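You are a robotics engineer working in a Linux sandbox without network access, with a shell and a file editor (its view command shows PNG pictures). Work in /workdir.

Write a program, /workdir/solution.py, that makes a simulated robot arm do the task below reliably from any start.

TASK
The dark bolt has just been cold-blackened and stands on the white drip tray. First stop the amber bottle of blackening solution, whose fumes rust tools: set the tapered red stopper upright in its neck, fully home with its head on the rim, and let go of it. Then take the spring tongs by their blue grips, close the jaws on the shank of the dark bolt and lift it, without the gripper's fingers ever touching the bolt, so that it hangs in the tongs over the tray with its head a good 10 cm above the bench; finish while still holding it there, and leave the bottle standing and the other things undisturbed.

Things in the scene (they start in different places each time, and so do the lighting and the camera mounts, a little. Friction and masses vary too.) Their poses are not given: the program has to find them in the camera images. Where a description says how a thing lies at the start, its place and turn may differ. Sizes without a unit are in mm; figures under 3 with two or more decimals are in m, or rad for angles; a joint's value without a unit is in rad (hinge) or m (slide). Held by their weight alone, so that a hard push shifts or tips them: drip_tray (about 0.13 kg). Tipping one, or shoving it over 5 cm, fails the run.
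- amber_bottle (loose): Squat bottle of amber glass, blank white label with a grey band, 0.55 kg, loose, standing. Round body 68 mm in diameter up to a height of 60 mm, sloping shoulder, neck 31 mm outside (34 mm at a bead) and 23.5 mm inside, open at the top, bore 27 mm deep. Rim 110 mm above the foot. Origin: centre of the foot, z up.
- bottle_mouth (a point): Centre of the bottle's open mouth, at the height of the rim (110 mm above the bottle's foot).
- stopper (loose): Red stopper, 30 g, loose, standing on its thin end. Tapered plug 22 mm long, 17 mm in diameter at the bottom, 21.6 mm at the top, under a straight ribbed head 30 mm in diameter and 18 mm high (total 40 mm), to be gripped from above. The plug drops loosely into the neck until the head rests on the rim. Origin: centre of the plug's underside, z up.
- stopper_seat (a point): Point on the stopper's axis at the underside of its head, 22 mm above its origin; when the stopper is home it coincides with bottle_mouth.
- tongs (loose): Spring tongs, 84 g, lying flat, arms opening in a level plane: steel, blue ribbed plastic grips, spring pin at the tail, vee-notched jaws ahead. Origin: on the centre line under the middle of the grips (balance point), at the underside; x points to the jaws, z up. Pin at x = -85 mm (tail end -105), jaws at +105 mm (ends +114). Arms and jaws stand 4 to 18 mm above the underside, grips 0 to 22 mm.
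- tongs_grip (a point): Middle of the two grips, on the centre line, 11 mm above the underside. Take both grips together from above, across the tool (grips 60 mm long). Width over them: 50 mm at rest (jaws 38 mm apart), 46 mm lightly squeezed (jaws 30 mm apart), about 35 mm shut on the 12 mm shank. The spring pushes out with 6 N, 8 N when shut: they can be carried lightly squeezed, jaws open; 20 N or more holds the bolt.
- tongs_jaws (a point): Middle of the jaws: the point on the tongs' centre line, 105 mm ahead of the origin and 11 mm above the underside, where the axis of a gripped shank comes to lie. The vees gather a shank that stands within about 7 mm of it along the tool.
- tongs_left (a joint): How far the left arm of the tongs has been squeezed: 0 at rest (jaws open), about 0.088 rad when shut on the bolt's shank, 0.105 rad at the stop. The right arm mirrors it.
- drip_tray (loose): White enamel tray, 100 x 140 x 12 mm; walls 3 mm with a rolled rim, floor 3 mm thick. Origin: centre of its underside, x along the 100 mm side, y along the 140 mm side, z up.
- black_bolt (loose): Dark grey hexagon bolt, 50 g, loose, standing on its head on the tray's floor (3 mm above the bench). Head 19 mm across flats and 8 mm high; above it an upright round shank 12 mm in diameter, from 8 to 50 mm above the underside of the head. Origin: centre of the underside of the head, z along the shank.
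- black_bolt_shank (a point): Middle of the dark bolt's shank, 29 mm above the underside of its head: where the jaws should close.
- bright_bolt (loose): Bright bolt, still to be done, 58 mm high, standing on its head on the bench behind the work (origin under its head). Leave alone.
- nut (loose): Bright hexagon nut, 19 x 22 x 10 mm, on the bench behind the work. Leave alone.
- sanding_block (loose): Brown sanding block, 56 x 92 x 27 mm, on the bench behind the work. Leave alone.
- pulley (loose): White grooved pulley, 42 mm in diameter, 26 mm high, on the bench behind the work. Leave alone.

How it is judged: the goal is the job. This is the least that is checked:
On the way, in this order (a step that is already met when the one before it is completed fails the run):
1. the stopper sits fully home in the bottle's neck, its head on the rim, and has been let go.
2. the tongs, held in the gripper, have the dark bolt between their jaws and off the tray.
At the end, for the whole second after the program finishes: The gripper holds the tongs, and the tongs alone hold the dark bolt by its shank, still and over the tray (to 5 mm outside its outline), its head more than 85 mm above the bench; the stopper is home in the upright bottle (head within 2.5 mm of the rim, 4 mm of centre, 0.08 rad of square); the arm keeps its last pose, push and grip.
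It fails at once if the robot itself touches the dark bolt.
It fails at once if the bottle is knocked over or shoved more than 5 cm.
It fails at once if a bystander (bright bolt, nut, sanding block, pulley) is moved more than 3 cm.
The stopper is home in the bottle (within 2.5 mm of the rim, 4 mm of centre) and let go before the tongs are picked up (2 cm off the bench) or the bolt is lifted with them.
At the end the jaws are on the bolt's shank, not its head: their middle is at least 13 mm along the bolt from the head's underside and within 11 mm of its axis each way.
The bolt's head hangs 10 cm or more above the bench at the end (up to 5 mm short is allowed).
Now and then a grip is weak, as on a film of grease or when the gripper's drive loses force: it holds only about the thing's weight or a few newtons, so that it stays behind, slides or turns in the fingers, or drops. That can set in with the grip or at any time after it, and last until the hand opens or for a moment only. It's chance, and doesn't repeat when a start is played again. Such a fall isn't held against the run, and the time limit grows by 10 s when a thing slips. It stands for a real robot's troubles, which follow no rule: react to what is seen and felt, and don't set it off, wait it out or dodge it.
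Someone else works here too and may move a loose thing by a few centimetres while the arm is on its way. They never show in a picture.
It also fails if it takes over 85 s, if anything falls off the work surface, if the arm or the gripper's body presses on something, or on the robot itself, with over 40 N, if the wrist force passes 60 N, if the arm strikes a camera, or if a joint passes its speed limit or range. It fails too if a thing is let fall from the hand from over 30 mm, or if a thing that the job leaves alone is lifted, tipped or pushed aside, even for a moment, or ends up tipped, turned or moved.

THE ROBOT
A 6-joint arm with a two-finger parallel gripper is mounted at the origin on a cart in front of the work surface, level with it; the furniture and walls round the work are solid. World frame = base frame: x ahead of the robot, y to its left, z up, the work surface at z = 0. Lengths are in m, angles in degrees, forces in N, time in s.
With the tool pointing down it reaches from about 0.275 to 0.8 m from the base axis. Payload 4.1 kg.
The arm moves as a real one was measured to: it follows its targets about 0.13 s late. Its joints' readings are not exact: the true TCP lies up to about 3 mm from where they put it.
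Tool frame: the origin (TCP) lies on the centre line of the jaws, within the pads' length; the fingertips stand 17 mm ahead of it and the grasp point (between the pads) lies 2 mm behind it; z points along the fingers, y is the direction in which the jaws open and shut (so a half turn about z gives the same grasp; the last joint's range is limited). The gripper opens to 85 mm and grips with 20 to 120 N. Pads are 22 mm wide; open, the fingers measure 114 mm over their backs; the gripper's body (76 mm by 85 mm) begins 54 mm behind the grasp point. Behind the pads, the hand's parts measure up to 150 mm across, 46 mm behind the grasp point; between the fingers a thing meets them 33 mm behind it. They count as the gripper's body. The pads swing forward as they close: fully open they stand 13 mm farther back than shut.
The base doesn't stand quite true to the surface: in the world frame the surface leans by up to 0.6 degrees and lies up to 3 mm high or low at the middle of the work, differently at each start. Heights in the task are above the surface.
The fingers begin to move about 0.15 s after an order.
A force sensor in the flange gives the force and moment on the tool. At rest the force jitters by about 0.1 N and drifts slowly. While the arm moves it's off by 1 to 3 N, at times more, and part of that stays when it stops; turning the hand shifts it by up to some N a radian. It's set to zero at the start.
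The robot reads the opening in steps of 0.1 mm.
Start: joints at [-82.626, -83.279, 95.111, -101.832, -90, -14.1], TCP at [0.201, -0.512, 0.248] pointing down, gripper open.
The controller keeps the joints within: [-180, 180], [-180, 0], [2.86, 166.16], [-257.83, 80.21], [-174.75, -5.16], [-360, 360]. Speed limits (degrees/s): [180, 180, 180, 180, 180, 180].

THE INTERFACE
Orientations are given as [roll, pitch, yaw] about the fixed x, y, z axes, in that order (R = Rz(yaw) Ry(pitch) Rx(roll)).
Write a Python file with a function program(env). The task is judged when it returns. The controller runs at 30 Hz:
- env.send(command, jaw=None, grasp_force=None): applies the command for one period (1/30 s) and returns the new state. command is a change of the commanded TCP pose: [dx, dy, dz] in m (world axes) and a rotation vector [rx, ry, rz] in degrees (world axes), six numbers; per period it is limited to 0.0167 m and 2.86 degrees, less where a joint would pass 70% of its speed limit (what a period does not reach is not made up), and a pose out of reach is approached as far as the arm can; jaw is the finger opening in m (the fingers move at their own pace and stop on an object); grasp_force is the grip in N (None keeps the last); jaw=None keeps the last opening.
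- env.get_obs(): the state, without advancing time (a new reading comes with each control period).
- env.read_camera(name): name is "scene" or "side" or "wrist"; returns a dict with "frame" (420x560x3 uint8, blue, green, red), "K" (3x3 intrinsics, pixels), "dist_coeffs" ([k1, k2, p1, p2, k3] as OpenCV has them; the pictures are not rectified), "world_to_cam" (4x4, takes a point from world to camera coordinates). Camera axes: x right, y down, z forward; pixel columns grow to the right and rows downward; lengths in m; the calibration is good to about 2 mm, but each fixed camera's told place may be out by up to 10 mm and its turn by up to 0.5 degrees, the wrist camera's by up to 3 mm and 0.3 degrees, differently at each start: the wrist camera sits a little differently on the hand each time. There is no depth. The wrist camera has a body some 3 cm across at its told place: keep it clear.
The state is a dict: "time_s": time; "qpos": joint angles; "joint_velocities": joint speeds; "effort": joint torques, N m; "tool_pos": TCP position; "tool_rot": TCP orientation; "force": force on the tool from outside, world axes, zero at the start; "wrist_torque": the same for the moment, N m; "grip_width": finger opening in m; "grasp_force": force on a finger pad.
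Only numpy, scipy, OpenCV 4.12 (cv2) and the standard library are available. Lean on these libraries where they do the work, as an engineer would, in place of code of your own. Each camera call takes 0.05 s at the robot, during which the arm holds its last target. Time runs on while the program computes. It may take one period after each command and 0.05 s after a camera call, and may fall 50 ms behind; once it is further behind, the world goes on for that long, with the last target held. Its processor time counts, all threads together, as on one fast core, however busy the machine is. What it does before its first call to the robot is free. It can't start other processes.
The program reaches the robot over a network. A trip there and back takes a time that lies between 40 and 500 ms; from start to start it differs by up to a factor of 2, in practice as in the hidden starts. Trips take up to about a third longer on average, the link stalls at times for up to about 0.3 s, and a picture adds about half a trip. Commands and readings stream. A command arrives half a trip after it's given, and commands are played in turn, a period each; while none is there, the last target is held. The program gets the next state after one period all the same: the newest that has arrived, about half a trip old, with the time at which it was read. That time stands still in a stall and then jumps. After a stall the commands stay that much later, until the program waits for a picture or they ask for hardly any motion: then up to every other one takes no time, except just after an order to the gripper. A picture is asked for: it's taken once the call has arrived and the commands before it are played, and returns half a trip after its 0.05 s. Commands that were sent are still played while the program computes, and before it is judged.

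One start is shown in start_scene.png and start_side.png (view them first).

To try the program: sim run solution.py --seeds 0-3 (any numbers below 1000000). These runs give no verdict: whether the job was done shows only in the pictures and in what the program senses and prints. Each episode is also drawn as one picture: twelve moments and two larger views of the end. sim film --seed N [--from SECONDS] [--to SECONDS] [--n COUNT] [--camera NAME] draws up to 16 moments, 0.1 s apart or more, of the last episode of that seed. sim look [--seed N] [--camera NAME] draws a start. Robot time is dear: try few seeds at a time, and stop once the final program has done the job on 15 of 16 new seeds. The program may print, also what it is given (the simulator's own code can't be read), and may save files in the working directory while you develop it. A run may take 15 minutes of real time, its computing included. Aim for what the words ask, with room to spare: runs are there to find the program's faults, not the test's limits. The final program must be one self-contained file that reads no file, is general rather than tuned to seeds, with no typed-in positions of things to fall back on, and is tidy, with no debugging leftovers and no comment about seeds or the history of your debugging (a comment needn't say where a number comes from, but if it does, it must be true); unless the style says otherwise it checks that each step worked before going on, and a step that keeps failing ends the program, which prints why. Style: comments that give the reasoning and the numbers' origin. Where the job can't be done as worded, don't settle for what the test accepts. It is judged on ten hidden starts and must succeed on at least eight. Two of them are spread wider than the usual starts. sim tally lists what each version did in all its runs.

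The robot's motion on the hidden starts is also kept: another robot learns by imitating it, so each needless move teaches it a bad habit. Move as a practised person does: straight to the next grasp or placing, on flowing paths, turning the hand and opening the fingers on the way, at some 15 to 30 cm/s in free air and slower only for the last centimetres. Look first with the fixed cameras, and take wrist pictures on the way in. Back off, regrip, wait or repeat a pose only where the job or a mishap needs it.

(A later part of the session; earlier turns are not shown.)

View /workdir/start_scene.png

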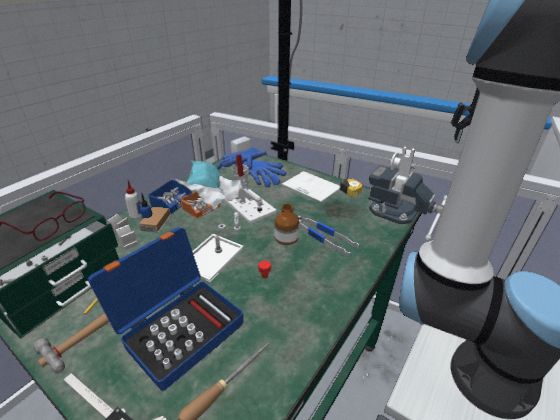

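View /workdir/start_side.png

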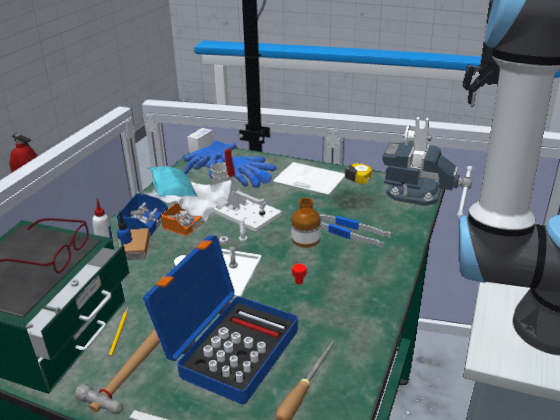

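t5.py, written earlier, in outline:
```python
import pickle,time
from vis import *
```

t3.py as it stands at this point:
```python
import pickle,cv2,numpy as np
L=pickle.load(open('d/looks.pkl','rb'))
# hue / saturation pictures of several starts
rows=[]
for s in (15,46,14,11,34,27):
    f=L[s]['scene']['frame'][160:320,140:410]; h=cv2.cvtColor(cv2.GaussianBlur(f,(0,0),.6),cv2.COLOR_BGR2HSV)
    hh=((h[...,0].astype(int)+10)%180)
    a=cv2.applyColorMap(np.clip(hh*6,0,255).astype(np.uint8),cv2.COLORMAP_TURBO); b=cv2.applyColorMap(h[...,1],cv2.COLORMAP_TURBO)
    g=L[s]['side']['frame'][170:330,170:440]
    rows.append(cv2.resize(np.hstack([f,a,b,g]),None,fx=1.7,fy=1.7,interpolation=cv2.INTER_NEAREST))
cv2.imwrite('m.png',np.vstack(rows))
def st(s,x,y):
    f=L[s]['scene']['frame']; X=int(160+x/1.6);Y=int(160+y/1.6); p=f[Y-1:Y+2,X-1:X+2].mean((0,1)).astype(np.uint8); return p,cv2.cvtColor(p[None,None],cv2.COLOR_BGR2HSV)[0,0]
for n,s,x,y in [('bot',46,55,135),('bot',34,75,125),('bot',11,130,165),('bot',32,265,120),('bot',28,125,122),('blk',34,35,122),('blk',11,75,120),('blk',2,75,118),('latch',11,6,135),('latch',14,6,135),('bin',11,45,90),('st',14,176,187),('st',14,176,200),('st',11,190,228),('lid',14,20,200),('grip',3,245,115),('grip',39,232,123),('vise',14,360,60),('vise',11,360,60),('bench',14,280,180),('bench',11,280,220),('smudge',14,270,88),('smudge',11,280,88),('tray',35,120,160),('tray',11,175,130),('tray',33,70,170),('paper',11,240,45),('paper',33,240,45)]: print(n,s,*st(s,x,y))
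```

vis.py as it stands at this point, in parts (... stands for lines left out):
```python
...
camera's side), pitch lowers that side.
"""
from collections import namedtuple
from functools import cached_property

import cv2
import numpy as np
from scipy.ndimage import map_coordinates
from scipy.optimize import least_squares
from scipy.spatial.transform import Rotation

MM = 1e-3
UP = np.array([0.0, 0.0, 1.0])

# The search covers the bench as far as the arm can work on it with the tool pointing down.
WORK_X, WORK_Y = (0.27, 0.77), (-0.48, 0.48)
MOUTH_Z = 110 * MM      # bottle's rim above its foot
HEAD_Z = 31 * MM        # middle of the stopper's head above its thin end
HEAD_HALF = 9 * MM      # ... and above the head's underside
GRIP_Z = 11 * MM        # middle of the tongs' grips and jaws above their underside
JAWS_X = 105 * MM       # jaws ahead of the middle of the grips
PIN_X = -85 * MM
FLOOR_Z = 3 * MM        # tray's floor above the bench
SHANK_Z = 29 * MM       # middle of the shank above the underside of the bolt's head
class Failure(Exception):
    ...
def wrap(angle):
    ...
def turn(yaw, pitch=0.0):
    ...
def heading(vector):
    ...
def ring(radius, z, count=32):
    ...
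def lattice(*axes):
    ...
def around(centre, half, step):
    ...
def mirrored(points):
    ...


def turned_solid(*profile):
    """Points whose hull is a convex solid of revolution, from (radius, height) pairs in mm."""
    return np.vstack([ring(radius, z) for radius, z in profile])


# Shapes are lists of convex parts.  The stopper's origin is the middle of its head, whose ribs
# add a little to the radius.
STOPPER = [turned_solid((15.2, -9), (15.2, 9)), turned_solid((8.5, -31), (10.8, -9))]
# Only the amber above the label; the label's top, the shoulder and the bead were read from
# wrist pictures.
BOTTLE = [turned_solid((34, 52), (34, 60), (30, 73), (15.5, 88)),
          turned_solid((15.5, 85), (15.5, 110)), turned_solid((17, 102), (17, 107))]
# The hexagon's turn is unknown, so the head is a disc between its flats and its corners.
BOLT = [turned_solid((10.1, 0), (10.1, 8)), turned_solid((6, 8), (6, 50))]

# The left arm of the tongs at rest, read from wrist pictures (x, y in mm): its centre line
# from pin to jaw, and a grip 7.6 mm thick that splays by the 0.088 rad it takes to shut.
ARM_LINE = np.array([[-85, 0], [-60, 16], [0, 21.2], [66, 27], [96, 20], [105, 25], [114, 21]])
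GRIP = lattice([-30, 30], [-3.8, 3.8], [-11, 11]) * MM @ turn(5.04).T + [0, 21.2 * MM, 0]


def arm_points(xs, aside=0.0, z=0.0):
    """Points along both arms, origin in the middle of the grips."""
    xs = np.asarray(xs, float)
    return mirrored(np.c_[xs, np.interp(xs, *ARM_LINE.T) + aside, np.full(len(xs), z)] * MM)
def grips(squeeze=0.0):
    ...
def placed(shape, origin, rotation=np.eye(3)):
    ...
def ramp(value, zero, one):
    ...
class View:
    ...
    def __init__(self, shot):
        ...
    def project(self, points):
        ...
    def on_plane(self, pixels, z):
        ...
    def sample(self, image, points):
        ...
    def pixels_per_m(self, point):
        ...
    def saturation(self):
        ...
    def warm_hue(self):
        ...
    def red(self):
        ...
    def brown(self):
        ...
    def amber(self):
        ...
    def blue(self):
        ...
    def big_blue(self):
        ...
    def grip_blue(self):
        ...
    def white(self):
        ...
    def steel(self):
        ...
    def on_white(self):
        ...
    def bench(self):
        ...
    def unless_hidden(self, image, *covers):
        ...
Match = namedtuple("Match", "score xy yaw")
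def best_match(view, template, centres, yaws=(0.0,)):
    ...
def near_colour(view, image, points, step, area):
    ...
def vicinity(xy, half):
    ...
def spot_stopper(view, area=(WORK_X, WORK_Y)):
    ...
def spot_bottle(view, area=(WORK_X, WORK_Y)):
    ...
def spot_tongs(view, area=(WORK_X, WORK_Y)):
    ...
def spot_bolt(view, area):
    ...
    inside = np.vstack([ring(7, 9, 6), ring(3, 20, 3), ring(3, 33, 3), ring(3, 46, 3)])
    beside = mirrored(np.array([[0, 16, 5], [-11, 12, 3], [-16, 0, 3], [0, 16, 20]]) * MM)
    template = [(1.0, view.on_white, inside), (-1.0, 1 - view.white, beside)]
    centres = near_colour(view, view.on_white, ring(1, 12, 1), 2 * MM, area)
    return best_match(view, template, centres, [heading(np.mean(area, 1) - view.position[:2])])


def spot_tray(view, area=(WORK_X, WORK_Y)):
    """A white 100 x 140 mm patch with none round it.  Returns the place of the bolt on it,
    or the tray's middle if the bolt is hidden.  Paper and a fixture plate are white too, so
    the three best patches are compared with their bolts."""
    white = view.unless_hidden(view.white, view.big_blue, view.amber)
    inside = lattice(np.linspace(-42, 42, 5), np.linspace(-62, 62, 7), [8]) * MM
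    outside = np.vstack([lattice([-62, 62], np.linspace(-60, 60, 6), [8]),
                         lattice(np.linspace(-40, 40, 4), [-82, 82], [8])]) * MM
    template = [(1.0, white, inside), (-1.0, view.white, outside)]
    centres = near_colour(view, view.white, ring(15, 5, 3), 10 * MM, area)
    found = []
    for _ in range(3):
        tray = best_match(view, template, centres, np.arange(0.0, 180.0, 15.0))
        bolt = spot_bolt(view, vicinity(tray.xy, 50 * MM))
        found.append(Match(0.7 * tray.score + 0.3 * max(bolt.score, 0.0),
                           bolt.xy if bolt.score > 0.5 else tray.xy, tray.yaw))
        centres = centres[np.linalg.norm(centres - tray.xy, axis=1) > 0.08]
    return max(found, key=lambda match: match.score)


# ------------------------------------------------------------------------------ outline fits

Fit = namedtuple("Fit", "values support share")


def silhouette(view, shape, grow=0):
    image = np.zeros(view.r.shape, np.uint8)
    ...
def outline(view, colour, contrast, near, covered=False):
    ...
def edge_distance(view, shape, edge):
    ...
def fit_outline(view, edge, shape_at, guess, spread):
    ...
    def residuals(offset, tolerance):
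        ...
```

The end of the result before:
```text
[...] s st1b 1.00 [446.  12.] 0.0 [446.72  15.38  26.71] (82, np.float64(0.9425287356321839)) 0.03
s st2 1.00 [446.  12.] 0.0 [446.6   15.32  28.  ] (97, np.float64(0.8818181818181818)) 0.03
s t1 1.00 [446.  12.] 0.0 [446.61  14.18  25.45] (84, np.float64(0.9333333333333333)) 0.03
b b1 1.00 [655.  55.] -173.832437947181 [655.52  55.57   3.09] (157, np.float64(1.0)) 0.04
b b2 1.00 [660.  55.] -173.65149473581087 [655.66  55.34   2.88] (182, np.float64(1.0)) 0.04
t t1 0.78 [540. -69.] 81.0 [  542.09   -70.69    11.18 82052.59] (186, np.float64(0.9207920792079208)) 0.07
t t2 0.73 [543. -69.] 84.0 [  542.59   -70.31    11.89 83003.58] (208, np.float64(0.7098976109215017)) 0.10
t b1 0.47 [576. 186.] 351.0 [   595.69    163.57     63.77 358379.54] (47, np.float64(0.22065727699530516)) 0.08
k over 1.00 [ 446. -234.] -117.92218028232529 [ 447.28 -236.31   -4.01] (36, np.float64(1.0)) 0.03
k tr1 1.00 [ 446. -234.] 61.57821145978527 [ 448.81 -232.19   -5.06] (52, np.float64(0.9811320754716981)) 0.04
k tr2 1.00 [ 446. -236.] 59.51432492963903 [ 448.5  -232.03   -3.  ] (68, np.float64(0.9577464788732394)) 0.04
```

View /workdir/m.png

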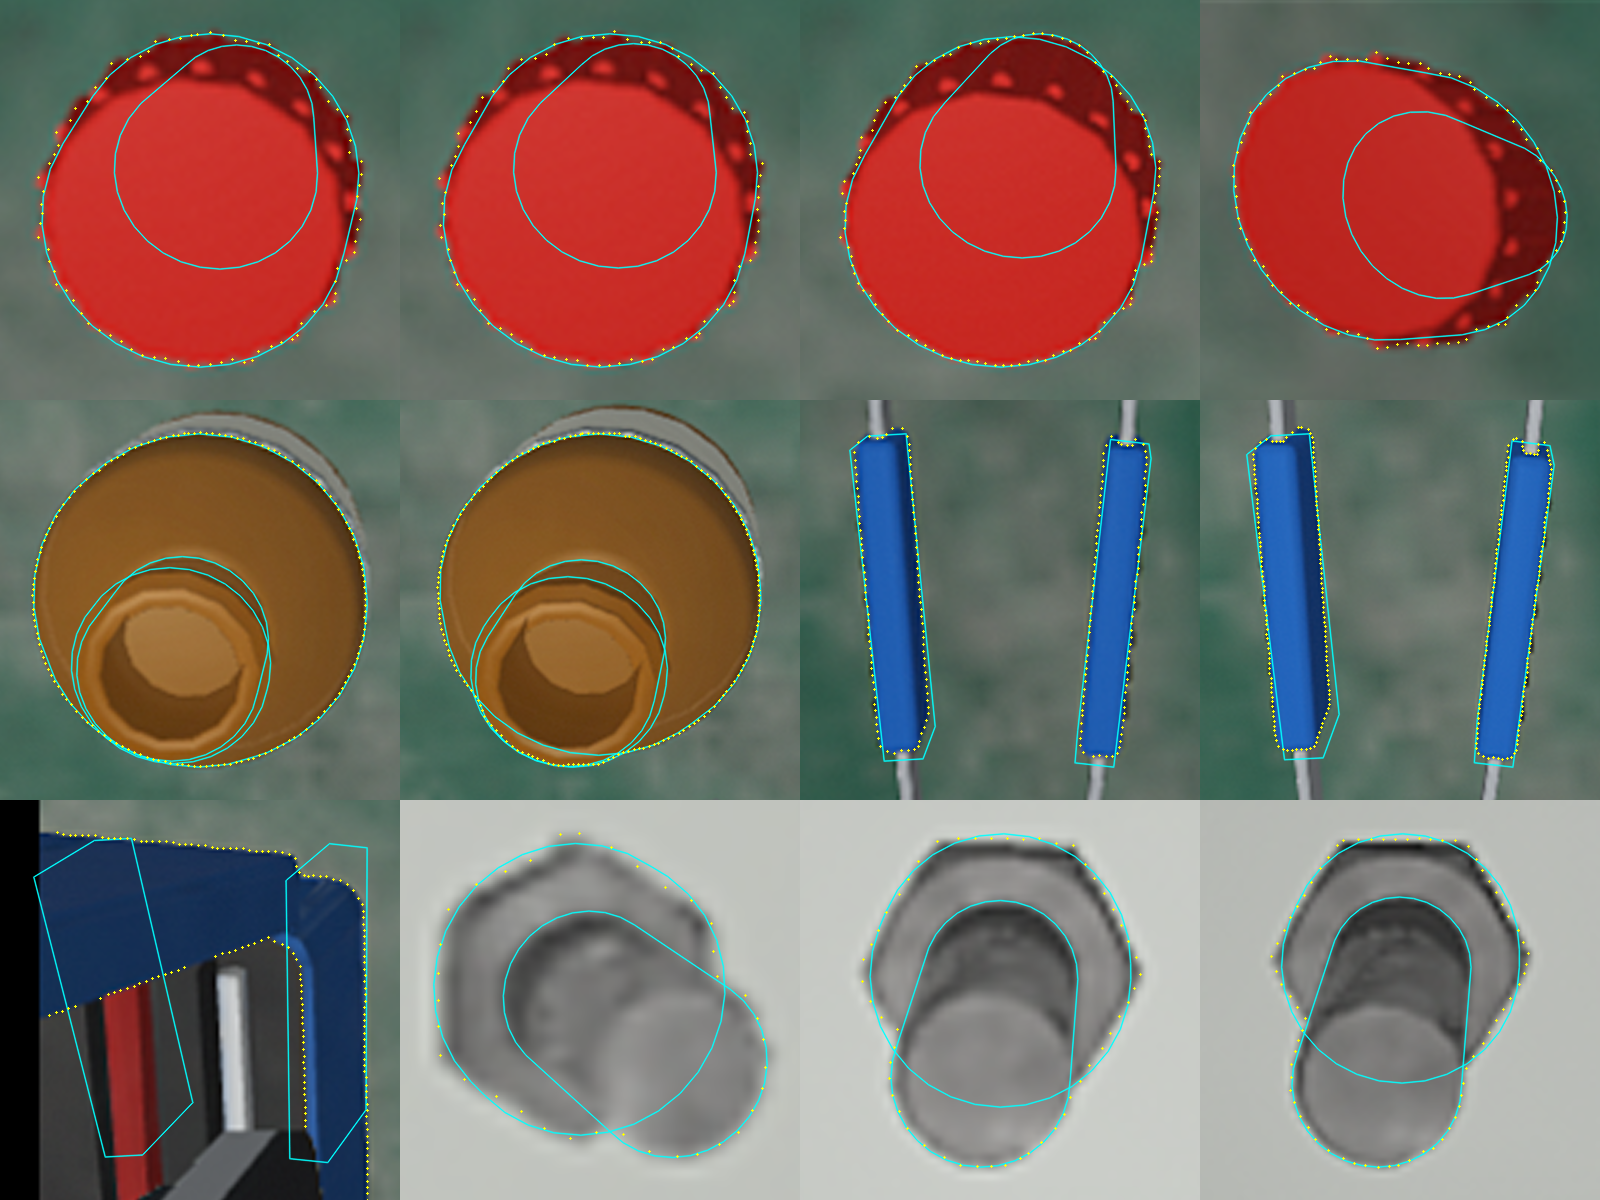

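```bash
cd /workdir; export OMP_NUM_THREADS=1; cat > t6.py <<'E'
from t5 import *
def edges(t,col,con,shape):
    v=View(D[t]); return v,outline(v,getattr(v,col),con(v),silhouette(v,shape))
def bundle(name,obs,f,x0):
    r=least_squares(lambda p:np.concatenate([edge_distance(v,f(p),e) for v,e in obs]+[(p-x0)*.3]),x0,loss='cauchy',f_scale=.5)
    print(name,r.x,'rms',np.sqrt(np.mean(np.minimum(r.fun**2,4))))
f=lambda p:placed([turned_solid((p[3],9),(p[4],p[5]),(p[4],-p[6]),(p[3],-9)),STOPPER[1]],p[:3]*MM)
x0=np.array([448,15,33,14.5,15.2,6,7.])
bundle('stopper',[edges(t,'red',lambda v:v.r-v.g,f(x0)) for t in('st1','st1b','st2','b1','t1')],f,x0)
bundle('stopper',[edges(t,'red',lambda v:v.r-v.g,f(x0)) for t in('st1','st1b','st2')],f,x0)
f=lambda p:placed([turned_solid((p[3],p[4]),(p[3],60),(p[5],73),(15.5,88)),BOTTLE[1],turned_solid((17,102),(17,p[6]))],p[:3]*MM)
x0=np.array([655,55,2,34,52,30,107.])
bundle('bottle',[edges(t,'brown',lambda v:v.r-v.b,f(x0)) for t in('b1','b2')],f,x0)
def f(p):
    g=np.vstack([lattice([-p[4],p[4]],[-p[5]+p[9],p[5]-p[9]],[-p[6],p[6]]),lattice([-p[4],p[4]],[-p[5],p[5]],[-p[6]+p[9],p[6]-p[9]])])*MM@turn(p[7]).T+[0,p[8]*MM,0]
    return placed([g,g*[1,-1,1]],p[:3]*MM,turn(p[3]))
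x0=np.array([542,-70,13,83,30,3.6,11,5,21.2,1.])
bundle('tongs',[edges(t,'blue',lambda v:v.b-v.g,f(x0)) for t in('t1','t2')],f,x0)
bundle('tongs',[edges(t,'blue',lambda v:v.b-v.g,f(x0)) for t in('t1','t2','st1','st2','b1','b2')],f,x0)
L=pickle.load(open('d/looks.pkl','rb'))
inside = lattice(np.linspace(-40, 40, 6), np.linspace(-60, 60, 8), [5]) * MM
outside = np.vstack([lattice([-62, 62], np.linspace(-60, 60, 6), [8]),lattice(np.linspace(-40, 40, 4), [-82, 82], [8])]) * MM
for s in L:
  line='%2d'%s
  for n in('scene','side'):
    v=View(L[s][n]); hid=np.maximum(v.big_blue,v.amber)*.8
    T=[(1,np.maximum(v.white,hid),inside),(-1,v.white,outside)]
    c=near_colour(v, v.white, ring(15, 5, 3), 10 * MM, (WORK_X,WORK_Y))
    for k in range(3):
        m=best_match(v,T,c,np.arange(0,180.,15)); c=c[np.linalg.norm(c-m.xy,axis=1)>.08]; b=spot_bolt(v,vicinity(m.xy,.05))
        line+=' (%3.0f %4.0f) %.2f %5.2f'%(*m.xy*1e3,m.score,b.score)
    line+=' |'
  if s in(1,2,4,5,12,18,27,39,40,41,33,31,0,13): print(line)
E
python3 t6.py
```

```text
stopper [449.51  14.09  35.73  14.06  15.25   6.46   5.91] rms 0.8417834264355506
stopper [448.57  14.54  34.34  13.86  15.41   5.27   7.03] rms 0.5300542945393021
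bottle [654.5   55.92   0.23  34.36  49.01  30.19 106.49] rms 0.3441636375732455
tongs [542.38 -69.91  11.18  82.09  28.95   3.92  11.31   3.46  21.49   2.05] rms 0.4863748636105596
tongs [542.02 -68.78  15.99  82.13  28.9    3.86   9.22   3.51  21.85   0.  ] rms 1.1949198816953233
 1 (660   60) 0.92  1.00 (720 -190) 0.67  0.97 (670 -420) 0.67  0.18 | (650   80) 0.86  0.49 (660 -380) 0.67  0.09 (710 -160) 0.63  0.89 |
27 (670   60) 0.88  0.36 (600 -410) 0.74 -0.36 (720 -190) 0.68  0.99 | (660   70) 0.86  0.36 (620 -390) 0.80  0.19 (710 -160) 0.61  0.90 |
 4 (580 -180) 0.77  0.86 (720 -190) 0.69  1.00 (670 -420) 0.68  0.13 | (570 -160) 0.82  1.00 (670 -390) 0.69  0.10 (720 -170) 0.62  0.89 |
 5 (660   30) 0.86  1.00 (670 -410) 0.74 -0.10 (720 -190) 0.70  0.97 | (670 -390) 0.89 -0.20 (650   50) 0.85  0.62 (720 -170) 0.65  0.92 |
12 (660   50) 0.90  1.00 (720 -190) 0.68  0.96 (670 -420) 0.66 -0.08 | (650   60) 0.85  0.99 (670 -390) 0.67  0.04 (720 -170) 0.62  0.88 |
 0 (450 -270) 0.88  1.00 (720 -190) 0.70  0.98 (660 -410) 0.66  0.13 | (450 -240) 0.89  1.00 (660 -380) 0.66  0.16 (710 -160) 0.65  0.89 |
18 (700    0) 0.89  1.00 (600 -410) 0.81 -0.28 (720 -190) 0.71  1.00 | (690   10) 0.87  0.55 (580 -380) 0.73  0.15 (670 -390) 0.72 -0.18 |
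40 (690   50) 0.88  1.00 (590 -390) 0.76 -0.58 (670 -420) 0.68  0.18 | (690   50) 0.87  0.43 (670 -390) 0.79 -0.10 (700 -160) 0.64  0.89 |
31 (670   40) 0.89  1.00 (600 -410) 0.78 -1.00 (720 -190) 0.69  0.99 | (670   60) 0.83  1.00 (590 -380) 0.81 -0.06 (670 -380) 0.67 -0.18 |
33 (660   30) 0.80  1.00 (670  110) 0.76  0.32 (670 -420) 0.68  0.02 | (660   70) 0.80  1.00 (670 -390) 0.67 -0.01 (700 -160) 0.63  0.88 |
 2 (550 -230) 0.91  1.00 (720 -190) 0.73  0.99 (670 -420) 0.69  0.21 | (550 -200) 0.84  0.78 (670 -390) 0.67  0.17 (720 -160) 0.60  0.87 |
41 (660   50) 0.87  1.00 (600 -410) 0.67 -0.24 (720 -190) 0.67  0.99 | (660   60) 0.81  0.30 (660 -380) 0.66 -0.26 (700 -160) 0.64  0.93 |
39 (690   20) 0.80  1.00 (720 -190) 0.71  1.00 (690  100) 0.68  0.34 | (680   30) 0.86  0.35 (670 -390) 0.66  0.17 (710 -160) 0.65  0.90 |
13 (650   40) 0.87  1.00 (650 -410) 0.75 -0.17 (720 -190) 0.70  0.97 | (640   50) 0.87  1.00 (640 -390) 0.70  0.18 (630  130) 0.65 -0.69 |
```

```bash
cd /workdir; python3 - <<'E'
s=open('vis.py').read()
s=s.replace('''# Shapes are lists of convex parts.  The stopper's origin is the middle of its head, whose ribs
# add a little to the radius.
STOPPER = [turned_solid((15.2, -9), (15.2, 9)), turned_solid((8.5, -31), (10.8, -9))]''','''# Shapes are lists of convex parts.  The stopper's origin is the middle of its head; the ribs
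# and chamfers were read from wrist pictures.
STOPPER = [turned_solid((14, -9), (15.4, -6.5), (15.4, 5.5), (14, 9)),
           turned_solid((8.5, -31), (10.8, -9))]''')
s=s.replace("(34, 52), (34, 60)","(34.1, 51), (34.1, 60)")
s=s.replace("(10.1, 0), (10.1, 8)","(9.9, 0), (9.9, 8)")
s=s.replace('''and a grip 7.6 mm thick that splays by the 0.088 rad it takes to shut.''','''and its grip, a box with chamfered edges that splays by 3.5 degrees.''')
s=s.replace('''GRIP = lattice([-30, 30], [-3.8, 3.8], [-11, 11]) * MM @ turn(5.04).T + [0, 21.2 * MM, 0]''','''GRIP = np.vstack([lattice([-29, 29], [-2.2, 2.2], [-11, 11]),
                  lattice([-29, 29], [-3.8, 3.8], [-9.4, 9.4])])
GRIP = (GRIP @ turn(3.5).T + [0, 21.35, 0]) * MM''')
a=s.index("def spot_tray"); b=s.index("# ------------------------------------------------------------------------------ outline")
s=s[:a]+'''def spot_trays(view, area=(WORK_X, WORK_Y)):
    """The three best white 100 x 140 mm patches, as (tray, place of the bolt), best first.
    A sheet of paper and a fixture plate compete: the paper has no bolt, the plate is mottled."""
    cover = np.maximum(view.big_blue, view.amber)
    inside = lattice(np.linspace(-40, 40, 6), np.linspace(-60, 60, 8), [5]) * MM
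    outside = np.vstack([lattice([-62, 62], np.linspace(-60, 60, 6), [8]),
                         lattice(np.linspace(-40, 40, 4), [-82, 82], [8])]) * MM
    template = [(1.0, np.maximum(view.white, 0.8 * cover), inside), (-1.0, view.white, outside)]
    centres = near_colour(view, view.white, ring(15, 5, 3), 10 * MM, area)
    found = []
    for _ in range(3):
        tray = best_match(view, template, centres, np.arange(0.0, 180.0, 15.0))
        bolt = spot_bolt(view, vicinity(tray.xy, 50 * MM))
        partly_hidden = view.sample(cover, inside @ turn(tray.yaw).T + [*tray.xy, 0]).mean() > 0.15
        score = 0.85 * tray.score + 0.15 * max(bolt.score, 0.6 * partly_hidden)
        found.append((tray._replace(score=score), bolt.xy if bolt.score > 0.6 else tray.xy))
        centres = centres[np.linalg.norm(centres - tray.xy, axis=1) > 0.08]
    return sorted(found, key=lambda pair: -pair[0].score)


'''+s[b:]
s=s.replace("from scipy.ndimage import map_coordinates\n","from scipy.ndimage import map_coordinates\n").replace("from scipy.spatial.transform import Rotation","from scipy.signal import convolve\nfrom scipy.spatial import ConvexHull\nfrom scipy.spatial.transform import Rotation")
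open('vis.py','w').write(s)
E
cat > ctl.py <<'E'


# ------------------------------------------------------------------- measuring from the wrist

Thing = namedtuple("Thing", "position yaw pitch")


def sound(fit, support, share):
    return fit.support >= support and fit.share >= share


def measure_stopper(view, xy, bench_z):
    """The stopper near `xy`.  Its pitch is 0 standing, 180 on its head, and -90 lying with
    the plug towards its yaw."""
    rough = spot_stopper(view, vicinity(xy, 0.09))
    if rough.score < 0.3:
        return None
    near = silhouette(view, placed(STOPPER, [*rough.xy, HEAD_Z]))
    edge = outline(view, view.red, view.r - view.g, near)

    def attempt(height, yaw, pitch):
        centre = view.on_plane(view.project(np.array([[*rough.xy, HEAD_Z]])), bench_z + height)[0]
        fit = fit_outline(view, edge, lambda p: placed(STOPPER, p[:3], turn(p[3], pitch)),
                          [*centre, yaw], [0.02, 0.02, 2 * MM, 45])
        plausible = abs(fit.values[2] - centre[2]) < 10 * MM
        return fit._replace(share=fit.share * plausible), Thing(fit.values[:3], fit.values[3], pitch)

    fit, stopper = attempt(HEAD_Z, 0.0, 0.0)
    if fit.share < 0.85:
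        fallen = [attempt(15 * MM, yaw, -90.0) for yaw in range(0, 360, 60)]
        fit, stopper = max([(fit, stopper), attempt(HEAD_HALF, 0.0, 180.0), *fallen],
                           key=lambda pair: pair[0].share)
    return stopper if sound(fit, 45, 0.65) else None


def measure_bottle(view, xy, bench_z):
    """The bottle's mouth, from the outline of the shoulder."""
    rough = spot_bottle(view, vicinity(xy, 0.09))
    if rough.score < 0.3:
        return None
    guess = [*rough.xy, bench_z]
    covered = cv2.dilate(view.red, np.ones((5, 5))) > 0.5
    edge = outline(view, view.brown, view.r - view.b, silhouette(view, placed(BOTTLE, guess)),
                   covered)
    fit = fit_outline(view, edge, lambda p: placed(BOTTLE, p), guess, [0.02, 0.02, 5 * MM])
    if not sound(fit, 80, 0.45) or abs(fit.values[2]) > 15 * MM:
        return None
    return Thing(fit.values + MOUTH_Z * UP, 0.0, 0.0)


def measure_tongs(view, xy, bench_z):
    """The middle of the grips.  They splay towards the jaws, which settles the heading."""
    rough = spot_tongs(view, vicinity(xy, 0.08))
    if rough.score < 0.3:
        return None
    guess = [*rough.xy, bench_z + GRIP_Z]
    near = silhouette(view, placed(grips(), guess, turn(rough.yaw)), 4)
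    edge = outline(view, view.blue, view.b - view.g, near)
    fits = [fit_outline(view, edge, lambda p: placed(grips(), p[:3], turn(*p[3:])),
                        [*guess, yaw, 0.0], [0.01, 0.01, 5 * MM, 10, 1])
            for yaw in (rough.yaw, rough.yaw + 180)]
    fit = max(fits, key=lambda fit: fit.support)
    return Thing(fit.values[:3], *fit.values[3:]) if sound(fit, 120, 0.65) else None


def measure_bolt(view, xy, bench_z, covered):
    """The underside of the upright bolt's head.  It is seen from nearly straight above, so
    the known height of the tray's floor serves better than the outline's size."""
    rough = spot_bolt(view, vicinity(xy, 0.07))
    if rough.score < 0.3:
        return None
    guess = [*rough.xy, bench_z + FLOOR_Z]
    reach = silhouette(view, placed(BOLT, guess), 10)
    edge = outline(view, view.on_white * (reach & ~covered), view.low,
                   silhouette(view, placed(BOLT, guess)), covered | ~reach)
    fit = fit_outline(view, edge, lambda p: placed(BOLT, p), guess, [0.01, 0.01, 0.5 * MM])
    return Thing(fit.values, 0.0, 0.0) if sound(fit, 22, 0.65) else None


def measure_held(view, hand, shape, colour, contrast, expected):
    """Where a held thing sits in the hand's frame.  The flat pads leave it free only to slide
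    and to pitch; the small sideways freedom takes up the error of the camera mount."""
    def shape_at(p):
        return placed(shape, hand[:3, 3] + hand[:3, :3] @ p[:3], hand[:3, :3] @ turn(*p[3:]))

    guess = np.r_[expected.position, 0.0, expected.pitch]
    edge = outline(view, colour, contrast, silhouette(view, shape_at(guess), 6))
    fit = fit_outline(view, edge, shape_at, guess, [2 * MM, 2 * MM, 2 * MM, 1, 2])
    if fit.share < 0.7:
        fit = max([fit] + [fit_outline(view, edge, shape_at, guess + [0, 0, 0, 0, pitch],
                                       [0.01, 2 * MM, 0.01, 1, 20]) for pitch in (0, 25, 50, -25)],
                  key=lambda fit: fit.support)
    return Thing(fit.values[:3], *fit.values[3:]) if sound(fit, 40, 0.45) else None


# --------------------------------------------------------------------------------- obstacles

# Points on the underside of what moves, in the hand's frame: the fingers part open, the
# knuckles and body, and the wrist camera.
HAND = np.vstack([lattice([-11, 11], [-45, 0, 45], [-17]),
                  lattice([-40, 0, 40], [-70, -35, 0, 35, 70], [46]),
                  ring(18, 108, 4) + [79, 17, 0]]) * MM
HAND_WITH_STOPPER = np.vstack([HAND, ring(10, -43, 4)])
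HAND_WITH_TONGS = np.vstack([HAND, arm_points(np.arange(-105, 115, 18), z=-18)])


class Obstacles:
    """Height map of the bench.  Whatever the scene camera does not show as bare bench, or as
    one of the job's own things, is taken to be tall."""

    CELL = 5 * MM
    TALL = 0.155            # the open lid of the socket case, from the fixed pictures
    BOTTLE = 0.13           # with the stopper in
    SMALL = 0.06            # bolts, stopper, block, pulley
    MARGIN = 0.02

    def __init__(self, view, own_shapes, bottle_xy):
        self.bottle_xy = bottle_xy
        self.corner = np.array([0.0, -0.7])
        xs, ys = np.arange(0.0, 1.0, self.CELL), np.arange(-0.7, 0.7, self.CELL)
        cells = lattice(xs, ys, [0.0]).reshape(len(xs), len(ys), 3)
        free = np.maximum(view.bench, silhouette(view, own_shapes, 4))
        behind_bottle = silhouette(view, placed([turned_solid((36, 0), (36, 75), (19, 112))],
                                                [*bottle_xy, 0]), 3)
        heights = np.where(behind_bottle, self.SMALL, np.where(free > 0.5, 0.0, self.TALL))
        heights = view.sample(heights.astype(np.float32), cells)
        heights[xs < WORK_X[0] + self.MARGIN] = 0.0     # air, in front of the bench
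        heights = cv2.morphologyEx(heights, cv2.MORPH_OPEN, np.ones((2, 2)))
        heights = cv2.dilate(heights, cv2.getStructuringElement(cv2.MORPH_ELLIPSE, (9, 9)))
        self.heights = cv2.GaussianBlur(heights, (0, 0), 1.5)

    def overlap(self, pose, body, floor=0.0):
        """How far each point of `body` lies below the top of what is there."""
        points = pose[:3] + body @ turn(*pose[3:]).T
        heights = map_coordinates(self.heights, ((points[:, :2] - self.corner) / self.CELL).T,
                                  order=1)
        gap = np.linalg.norm(points[:, :2] - self.bottle_xy, axis=1) - 34 * MM
        bottle = self.BOTTLE * ramp(gap, 2.5 * self.MARGIN, self.MARGIN)
        return np.maximum(np.maximum(heights, bottle), floor) - points[:, 2]

    def crowding(self, pose, body):
        return np.maximum(self.overlap(pose, body), 0.0).sum()

    def safe_height(self, pose, body):
        return pose[2] + self.overlap(pose, body, self.SMALL).max() + self.MARGIN

    def route(self, start, goal, body):
        """The lowest arch from `start` to `goal` that carries `body` over everything."""
        if np.linalg.norm((goal - start) * METRIC * [1, 1, 0, 1, 1]) < 5 * MM:
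            return [goal]
        shares = np.linspace(0.0, 1.0, 25)
        poses = start + shares[:, None] * (goal - start)
        # Bend the line outwards where it passes close to the base.
        radius = np.linalg.norm(poses[:, :2], axis=1)
        poses[:, :2] *= np.maximum(min(0.35, radius[0], radius[-1]) / radius, 1.0)[:, None]
        needed = np.maximum([self.safe_height(pose, body) for pose in poses], poses[:, 2])
        profile = np.vstack([np.c_[shares, needed], [[0.0, -1.0], [1.0, -1.0]]])
        corners = np.sort([i for i in ConvexHull(profile).vertices if i < len(shares)])
        poses[:, 2] = np.interp(shares, shares[corners], needed[corners])
        return [*poses, goal]


# ------------------------------------------------------------------------------------ the arm

RATE = 30.0
FREE, NEAR = 0.28, 0.07     # m/s in free air, and over the last centimetres
# Weights that make a path's length of a pose change: turning at 78 degrees/s, just under the
# controller's limit, counts like moving at FREE.
METRIC = np.array([1.0, 1.0, 1.0, FREE / 78, FREE / 78])
YAW_RANGE = 290.0           # keeps the last joint within its 360 degrees, wherever the base points


class Arm:
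    """Streams smooth paths and keeps track of the commanded pose."""

    def __init__(self, env):
        self.env = env
        self.state = env.get_obs()
        self.pose = np.r_[self.state["tool_pos"], self.state["tool_rot"][2], 0.0]
        self.hand_in_camera = None

    def step(self, pose, jaw=None, grasp_force=None):
        twist = Rotation.from_matrix(turn(*pose[3:]) @ turn(*self.pose[3:]).T)
        command = np.r_[pose[:3] - self.pose[:3], twist.as_rotvec(degrees=True)]
        self.state = self.env.send(command, jaw=jaw, grasp_force=grasp_force)
        self.pose = np.array(pose, float)

    def hold(self, seconds, jaw=None):
        for _ in range(round(seconds * RATE)):
            self.step(self.pose, jaw)

    def move(self, *legs, jaw=None, stop=None):
        """Follow legs of (poses, speed) as one motion.  Returns False if `stop()` cut it short."""
        poses, times = [self.pose], [0.0]
        for targets, speed in legs:
            for target in np.atleast_2d(targets):
                times.append(times[-1] + np.linalg.norm((target - poses[-1]) * METRIC) / speed)
                poses.append(target)
        # Filtering the path with a 0.4 s window rounds its corners and eases it in and out.
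        window = np.hanning(14)[1:-1]
        ticks = np.arange(1 - len(window), np.ceil(times[-1] * RATE) + len(window)) / RATE
        path = np.column_stack([np.convolve(np.interp(ticks, times, axis), window / window.sum(),
                                            "valid") for axis in np.transpose(poses)])
        for pose in path[1:]:
            velocity = pose - self.pose
            self.step(pose, jaw)
            if stop and stop():
                self.brake(velocity)
                return False
        return True

    def brake(self, velocity):
        count = int(np.linalg.norm(velocity * METRIC) * RATE / 0.07)
        for share in np.linspace(1.0, 0.0, count + 2)[1:-1]:
            self.step(self.pose + share * velocity)

    def close(self, width, grasp_force, seconds=0.0):
        """Close the fingers over `seconds`, and wait until the readings show them at rest."""
        before = self.width
        for jaw in np.linspace(before, width, round(seconds * RATE) + 2)[1:]:
            self.step(self.pose, jaw, grasp_force)
        last_width, since = before, self.time
        for _ in range(round(1.5 * RATE)):
            self.step(self.pose)
            if abs(self.width - last_width) > 0.25 * MM:
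                last_width, since = self.width, self.time
            elif self.width < before - 2 * MM and self.time - since > 0.1:
                break

    def release(self, width):
        # Commands play in turn, so the 0.15 s the fingers take to start can be waited blind.
        self.hold(0.3, jaw=width)

    def pressed(self, limit):
        """A stop condition: the force has changed by `limit` from what it is now."""
        rest = self.state["force"].copy()
        return lambda: np.linalg.norm(self.state["force"] - rest) > limit

    def look(self, camera="wrist"):
        view = View(self.env.read_camera(camera))
        self.state = self.env.get_obs()
        return view

    def hand_at(self, view):
        """The hand's frame when a wrist picture was taken: the arm trails its commands."""
        return view.cam_to_world @ self.hand_in_camera

    def learn_camera_mount(self):
        hand = np.eye(4)
        hand[:3, :3], hand[:3, 3] = turn(*self.pose[3:]), self.pose[:3]
        self.hand_in_camera = self.env.read_camera("wrist")["world_to_cam"] @ hand

    def nearest_yaw(self, yaw):
        yaw = self.pose[3] + wrap(yaw - self.pose[3])
        return yaw - 360.0 * np.sign(yaw) * (abs(yaw) > YAW_RANGE)

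    @property
    def width(self):
        return self.state["grip_width"]

    @property
    def time(self):
        return self.state["time_s"]


def raised(pose, height):
    return pose + [0.0, 0.0, height, 0.0, 0.0]


def hand_pose(target, in_hand, yaw, pitch=0.0):
    """The pose that brings the point `in_hand` of the hand's frame to `target`."""
    return np.r_[target - turn(yaw, pitch) @ in_hand, yaw, pitch]


# ------------------------------------------------------------------------------------ the job

TRIES = 4
BUMP = 10.0                 # N; well above the sensor's 1 to 3 N error in motion
# The fingertips stand 16 mm below the TCP at a 30 mm opening.  With the head's middle 12 mm
# below it they stay 5 mm above the head's underside, and so clear of the bottle's rim.
STOPPER_IN_HAND = np.array([0.0, 0.0, -12 * MM])
STOPPER_OPEN = 58 * MM
# At the tongs' width the tips stand about 14 mm below the TCP: this leaves 5 mm to the bench.
TONGS_IN_HAND = np.array([0.0, 0.0, -8 * MM])
TONGS_OPEN, TONGS_CARRY = 70 * MM, 45.5 * MM
HANG_HEIGHT = 0.125         # 10 cm asked, and the shank can slide 2 cm before it leaves the jaws


class Job:
    def __init__(self, env):
        self.arm = Arm(env)
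        self.bench_z = 0.0

    def run(self):
        self.survey()
        self.stop_bottle()
        self.lift_bolt()

    # ---- finding things

    def survey(self):
        """Rough places of everything from the fixed cameras."""
        views = [self.arm.look("scene"), self.arm.look("side")]
        self.arm.learn_camera_mount()

        def best(matches):
            # The scene camera is the nearer one, so its error of turn costs less.
            return matches[int(matches[1].score > matches[0].score + 0.1)]

        found = {spot: [spot(view) for view in views]
                 for spot in (spot_stopper, spot_bottle, spot_tongs)}
        self.stopper, self.bottle, self.tongs = (best(matches) for matches in found.values())
        trays = [spot_trays(view) for view in views]
        self.bolt_guesses = [bolt for _, bolt in trays[int(trays[1][0][0].score
                                                           > trays[0][0][0].score + 0.1)]]
        self.bolt_xy = self.bolt_guesses.pop(0)
        tray = trays[0][0][0]
        own = (placed(STOPPER, [*self.stopper.xy, HEAD_Z])
               + placed([lattice([-105, 114], [-28, 28], [0, 22]) * MM], [*self.tongs.xy, 0],
                        turn(self.tongs.yaw))
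               + placed([lattice([-55, 55], [-75, 75], [0, 12]) * MM], [*tray.xy, 0], turn(tray.yaw))
               + placed(BOLT, [*self.bolt_xy, FLOOR_Z]))
        self.obstacles = Obstacles(views[0], own, self.bottle.xy)
        print("rough", self.stopper, self.bottle, self.tongs, tray, self.bolt_xy)

    def travel(self, goal, body, jaw=None, stop=None):
        """Leave straight upwards, then arch over to `goal`."""
        arm = self.arm
        start = arm.pose.copy()
        start[2] = max(start[2], min(start[2] + 0.04, self.obstacles.safe_height(start, body)))
        return arm.move(([start, *self.obstacles.route(start, goal, body)], FREE),
                        jaw=jaw, stop=stop)

    def roomiest_yaw(self, wanted, pose_at, body):
        """The yaw nearest to `wanted` at which the hand has room and the arm reaches."""
        def cost(yaw):
            pose = pose_at(yaw)
            wrist = pose[:3] + turn(*pose[3:]) @ (0.25 * UP)
            radius = np.linalg.norm(wrist[:2])
            return (self.obstacles.crowding(pose, body) + abs(yaw - wanted) / 900
                    + 20 * max(0.32 - radius, radius - 0.76, 0.0))

        yaws = wanted + np.arange(-180.0, 180.0, 10.0)
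        return min(yaws[np.abs(yaws) < YAW_RANGE], key=cost)

    def yaw_on_the_way(self, *places):
        """Share the turn towards the tongs' heading among the moves that lead to them."""
        lengths = np.linalg.norm(np.diff([self.arm.pose[:2], *places, self.tongs.xy], axis=0), axis=1)
        yaw = self.arm.pose[3]
        return yaw + (self.arm.nearest_yaw(self.tongs.yaw) - yaw) * lengths[0] / lengths.sum()

    # ---- the stopper

    def stop_bottle(self):
        arm = self.arm
        yaw = self.roomiest_yaw(self.yaw_on_the_way(self.stopper.xy, self.bottle.xy),
                                lambda yaw: hand_pose([*self.stopper.xy, HEAD_Z], STOPPER_IN_HAND, yaw), HAND)
        self.travel(raised(hand_pose([*self.stopper.xy, HEAD_Z], STOPPER_IN_HAND, yaw), 0.06), HAND, jaw=STOPPER_OPEN)
        stopper = measure_stopper(arm.look(), self.stopper.xy, 0.0)
        print(arm.time, "stopper", stopper)
        self.bench_z = stopper.position[2] - HEAD_Z
        grasp = hand_pose(stopper.position, STOPPER_IN_HAND, yaw)
        arm.move((raised(grasp, 0.03), 0.2), (grasp, NEAR), stop=arm.pressed(BUMP))
        arm.close(0.02, 20)
        print(arm.time, "closed", arm.width, arm.state["grasp_force"])
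        held = Thing(STOPPER_IN_HAND, 0.0, 0.0)
        seat = np.r_[self.bottle.xy, self.bench_z + MOUTH_Z + HEAD_HALF]
        yaw = self.yaw_on_the_way(self.bottle.xy)
        self.travel(raised(hand_pose(seat, held.position, yaw), 0.065), HAND_WITH_STOPPER)
        view = arm.look()
        held = measure_held(view, arm.hand_at(view), STOPPER, view.red, view.r - view.g, held)
        mouth = measure_bottle(view, self.bottle.xy, self.bench_z)
        print(arm.time, "held", held, "mouth", mouth)
        self.obstacles.bottle_xy = mouth.position[:2]
        home = hand_pose(mouth.position + HEAD_HALF * UP, held.position, yaw)
        arm.move((raised(home, 0.032), 0.15), (raised(home, 0.004), 0.045), stop=arm.pressed(BUMP))
        print(arm.time, "touch", arm.move((raised(home, -0.002), 0.006), stop=arm.pressed(4)), arm.pose[2] - home[2])
        arm.release(50 * MM)
        arm.move((raised(home, 0.06), 0.2))
        view = arm.look()

    def lift_bolt(self):
        arm = self.arm
        yaw = arm.nearest_yaw(self.tongs.yaw)
        self.travel(raised(hand_pose([*self.tongs.xy, self.bench_z + GRIP_Z], TONGS_IN_HAND, yaw), 0.08), HAND, jaw=TONGS_OPEN)
        tongs = measure_tongs(arm.look(), self.tongs.xy, self.bench_z)
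        print(arm.time, "tongs", tongs)
        grasp = hand_pose(tongs.position, TONGS_IN_HAND, arm.nearest_yaw(tongs.yaw))
        arm.move((raised(grasp, 0.035), 0.2), (grasp, NEAR), stop=arm.pressed(BUMP))
        arm.close(TONGS_CARRY, 20)
        print(arm.time, "closed", arm.width, arm.state["grasp_force"])
        held = Thing(TONGS_IN_HAND, 0.0, 0.0)
        jaws = held.position + [JAWS_X, 0, 0]
        shank = np.r_[self.bolt_xy, self.bench_z + FLOOR_Z + SHANK_Z]
        yaw = self.roomiest_yaw(arm.pose[3], lambda yaw: hand_pose(shank, jaws, yaw), HAND_WITH_TONGS)
        self.travel(raised(hand_pose(shank, jaws - [0.045, 0, 0], yaw), 0.065), HAND_WITH_TONGS)
        view = arm.look()
        hand = arm.hand_at(view)
        held = measure_held(view, hand, grips(1.4), view.blue, view.b - view.g, held)
        bolt = measure_bolt(view, self.bolt_xy, self.bench_z, np.zeros(view.r.shape, bool))
        print(arm.time, "held", held, "bolt", bolt)
        jaws = held.position + turn(held.yaw, 0)[:, 0] * JAWS_X
        clamp = hand_pose(bolt.position + SHANK_Z * UP, jaws, yaw)
        arm.move((raised(clamp, 0.042), 0.15), (clamp, NEAR), stop=arm.pressed(BUMP))
        arm.close(0.028, 50, 0.5)
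        print(arm.time, "closed", arm.width, arm.state["grasp_force"])
        arm.move((raised(clamp, 0.01), NEAR), (raised(clamp, HANG_HEIGHT), 0.18))
        view = arm.look()
        print(arm.time, "end", arm.width, measure_held(view, arm.hand_at(view), grips(5.0), view.blue, view.b - view.g, held))


def program(env):
    try:
        Job(env).run()
    except Failure as reason:
        print("Stopped:", reason)
E
cat > wrap.py <<'E'


import pickle as _pk, time as _tm, traceback as _tb
np.set_printoptions(suppress=True,precision=4,linewidth=200,legacy='1.25')
class _Rec:
    def __init__(s,env): s.env=env; s.pics=[]; s.log=[]
    def get_obs(s): return s.env.get_obs()
    def send(s,c,jaw=None,grasp_force=None):
        o=s.env.send(c,jaw=jaw,grasp_force=grasp_force); s.log.append((np.array(c),jaw,o)); return o
    def read_camera(s,n):
        c=s.env.read_camera(n); s.pics.append((n,c,s.env.get_obs())); return c
_program=program
def program(env):
    r=_Rec(env)
    try: _program(r)
    except Exception: print(_tb.format_exc())
    name='d/r_%05d.pkl'%(int(r.pics[0][1]['frame'].sum())%100000); print(name)
    _pk.dump((r.pics,r.log),open(name,'wb'))
E
cat vis.py ctl.py wrap.py > dev.py; sim run dev.py --seeds 0
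```

```text
seed 0: ran (24.18 s, 0.97 s of it while the program computed)
  peaks (forces smoothed over 0.04 s; joint_speed as a share of its limit): {'wrist_N': 20.29, 'joint_speed': 0.3}
  printed:
    rough Match(score=1.0, xy=array([0.442, 0.012]), yaw=0.0) Match(score=0.9094365521179762, xy=array([0.645, 0.055]), yaw=-52.2991168692214) Match(score=0.899796750065893, xy=array([ 0.54 , -0.078]), yaw=81.0) Match(score=0.8928952659974475, xy=array([ 0.45, -0.27]), yaw=165.0) [ 0.442 -0.242]
    5.0917 stopper Thing(position=array([0.4493, 0.0139, 0.0343]), yaw=-3.5250009192206018, pitch=0.0)
    6.9083 closed 0.02886 21.14428009284893
    8.9083 held Thing(position=array([ 0.0003, -0.0013, -0.0118]), yaw=-0.14469995167314778, pitch=0.47222977528299653) mouth Thing(position=array([0.6567, 0.0544, 0.1122]), yaw=0.0, pitch=0.0)
    10.2167 touch False -0.0006999999999999784
    14.3167 tongs Thing(position=array([ 0.5426, -0.0693,  0.0128]), yaw=82.0399017413339, pitch=-0.34726386617601956)
    16.2917 closed 0.045731999999999995 7.11737183655714
    18.7167 held Thing(position=array([-0.0017, -0.0009, -0.0103]), yaw=-0.2860690443479082, pitch=0.2376496467651844) bolt Thing(position=array([ 0.4484, -0.2359,  0.0058]), yaw=0.0, pitch=0.0)
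    21.0583 closed 0.033743999999999996 50.11255502700806
    22.6917 end 0.033743999999999996 Thing(position=array([-0.0021, -0.0011, -0.0105]), yaw=-0.47315343861119696, pitch=-0.32016666187976917)
    d/r_91307.pkl
seed 0 drawn, picture: /workdir/pics/film_3_0.png
1 run
```

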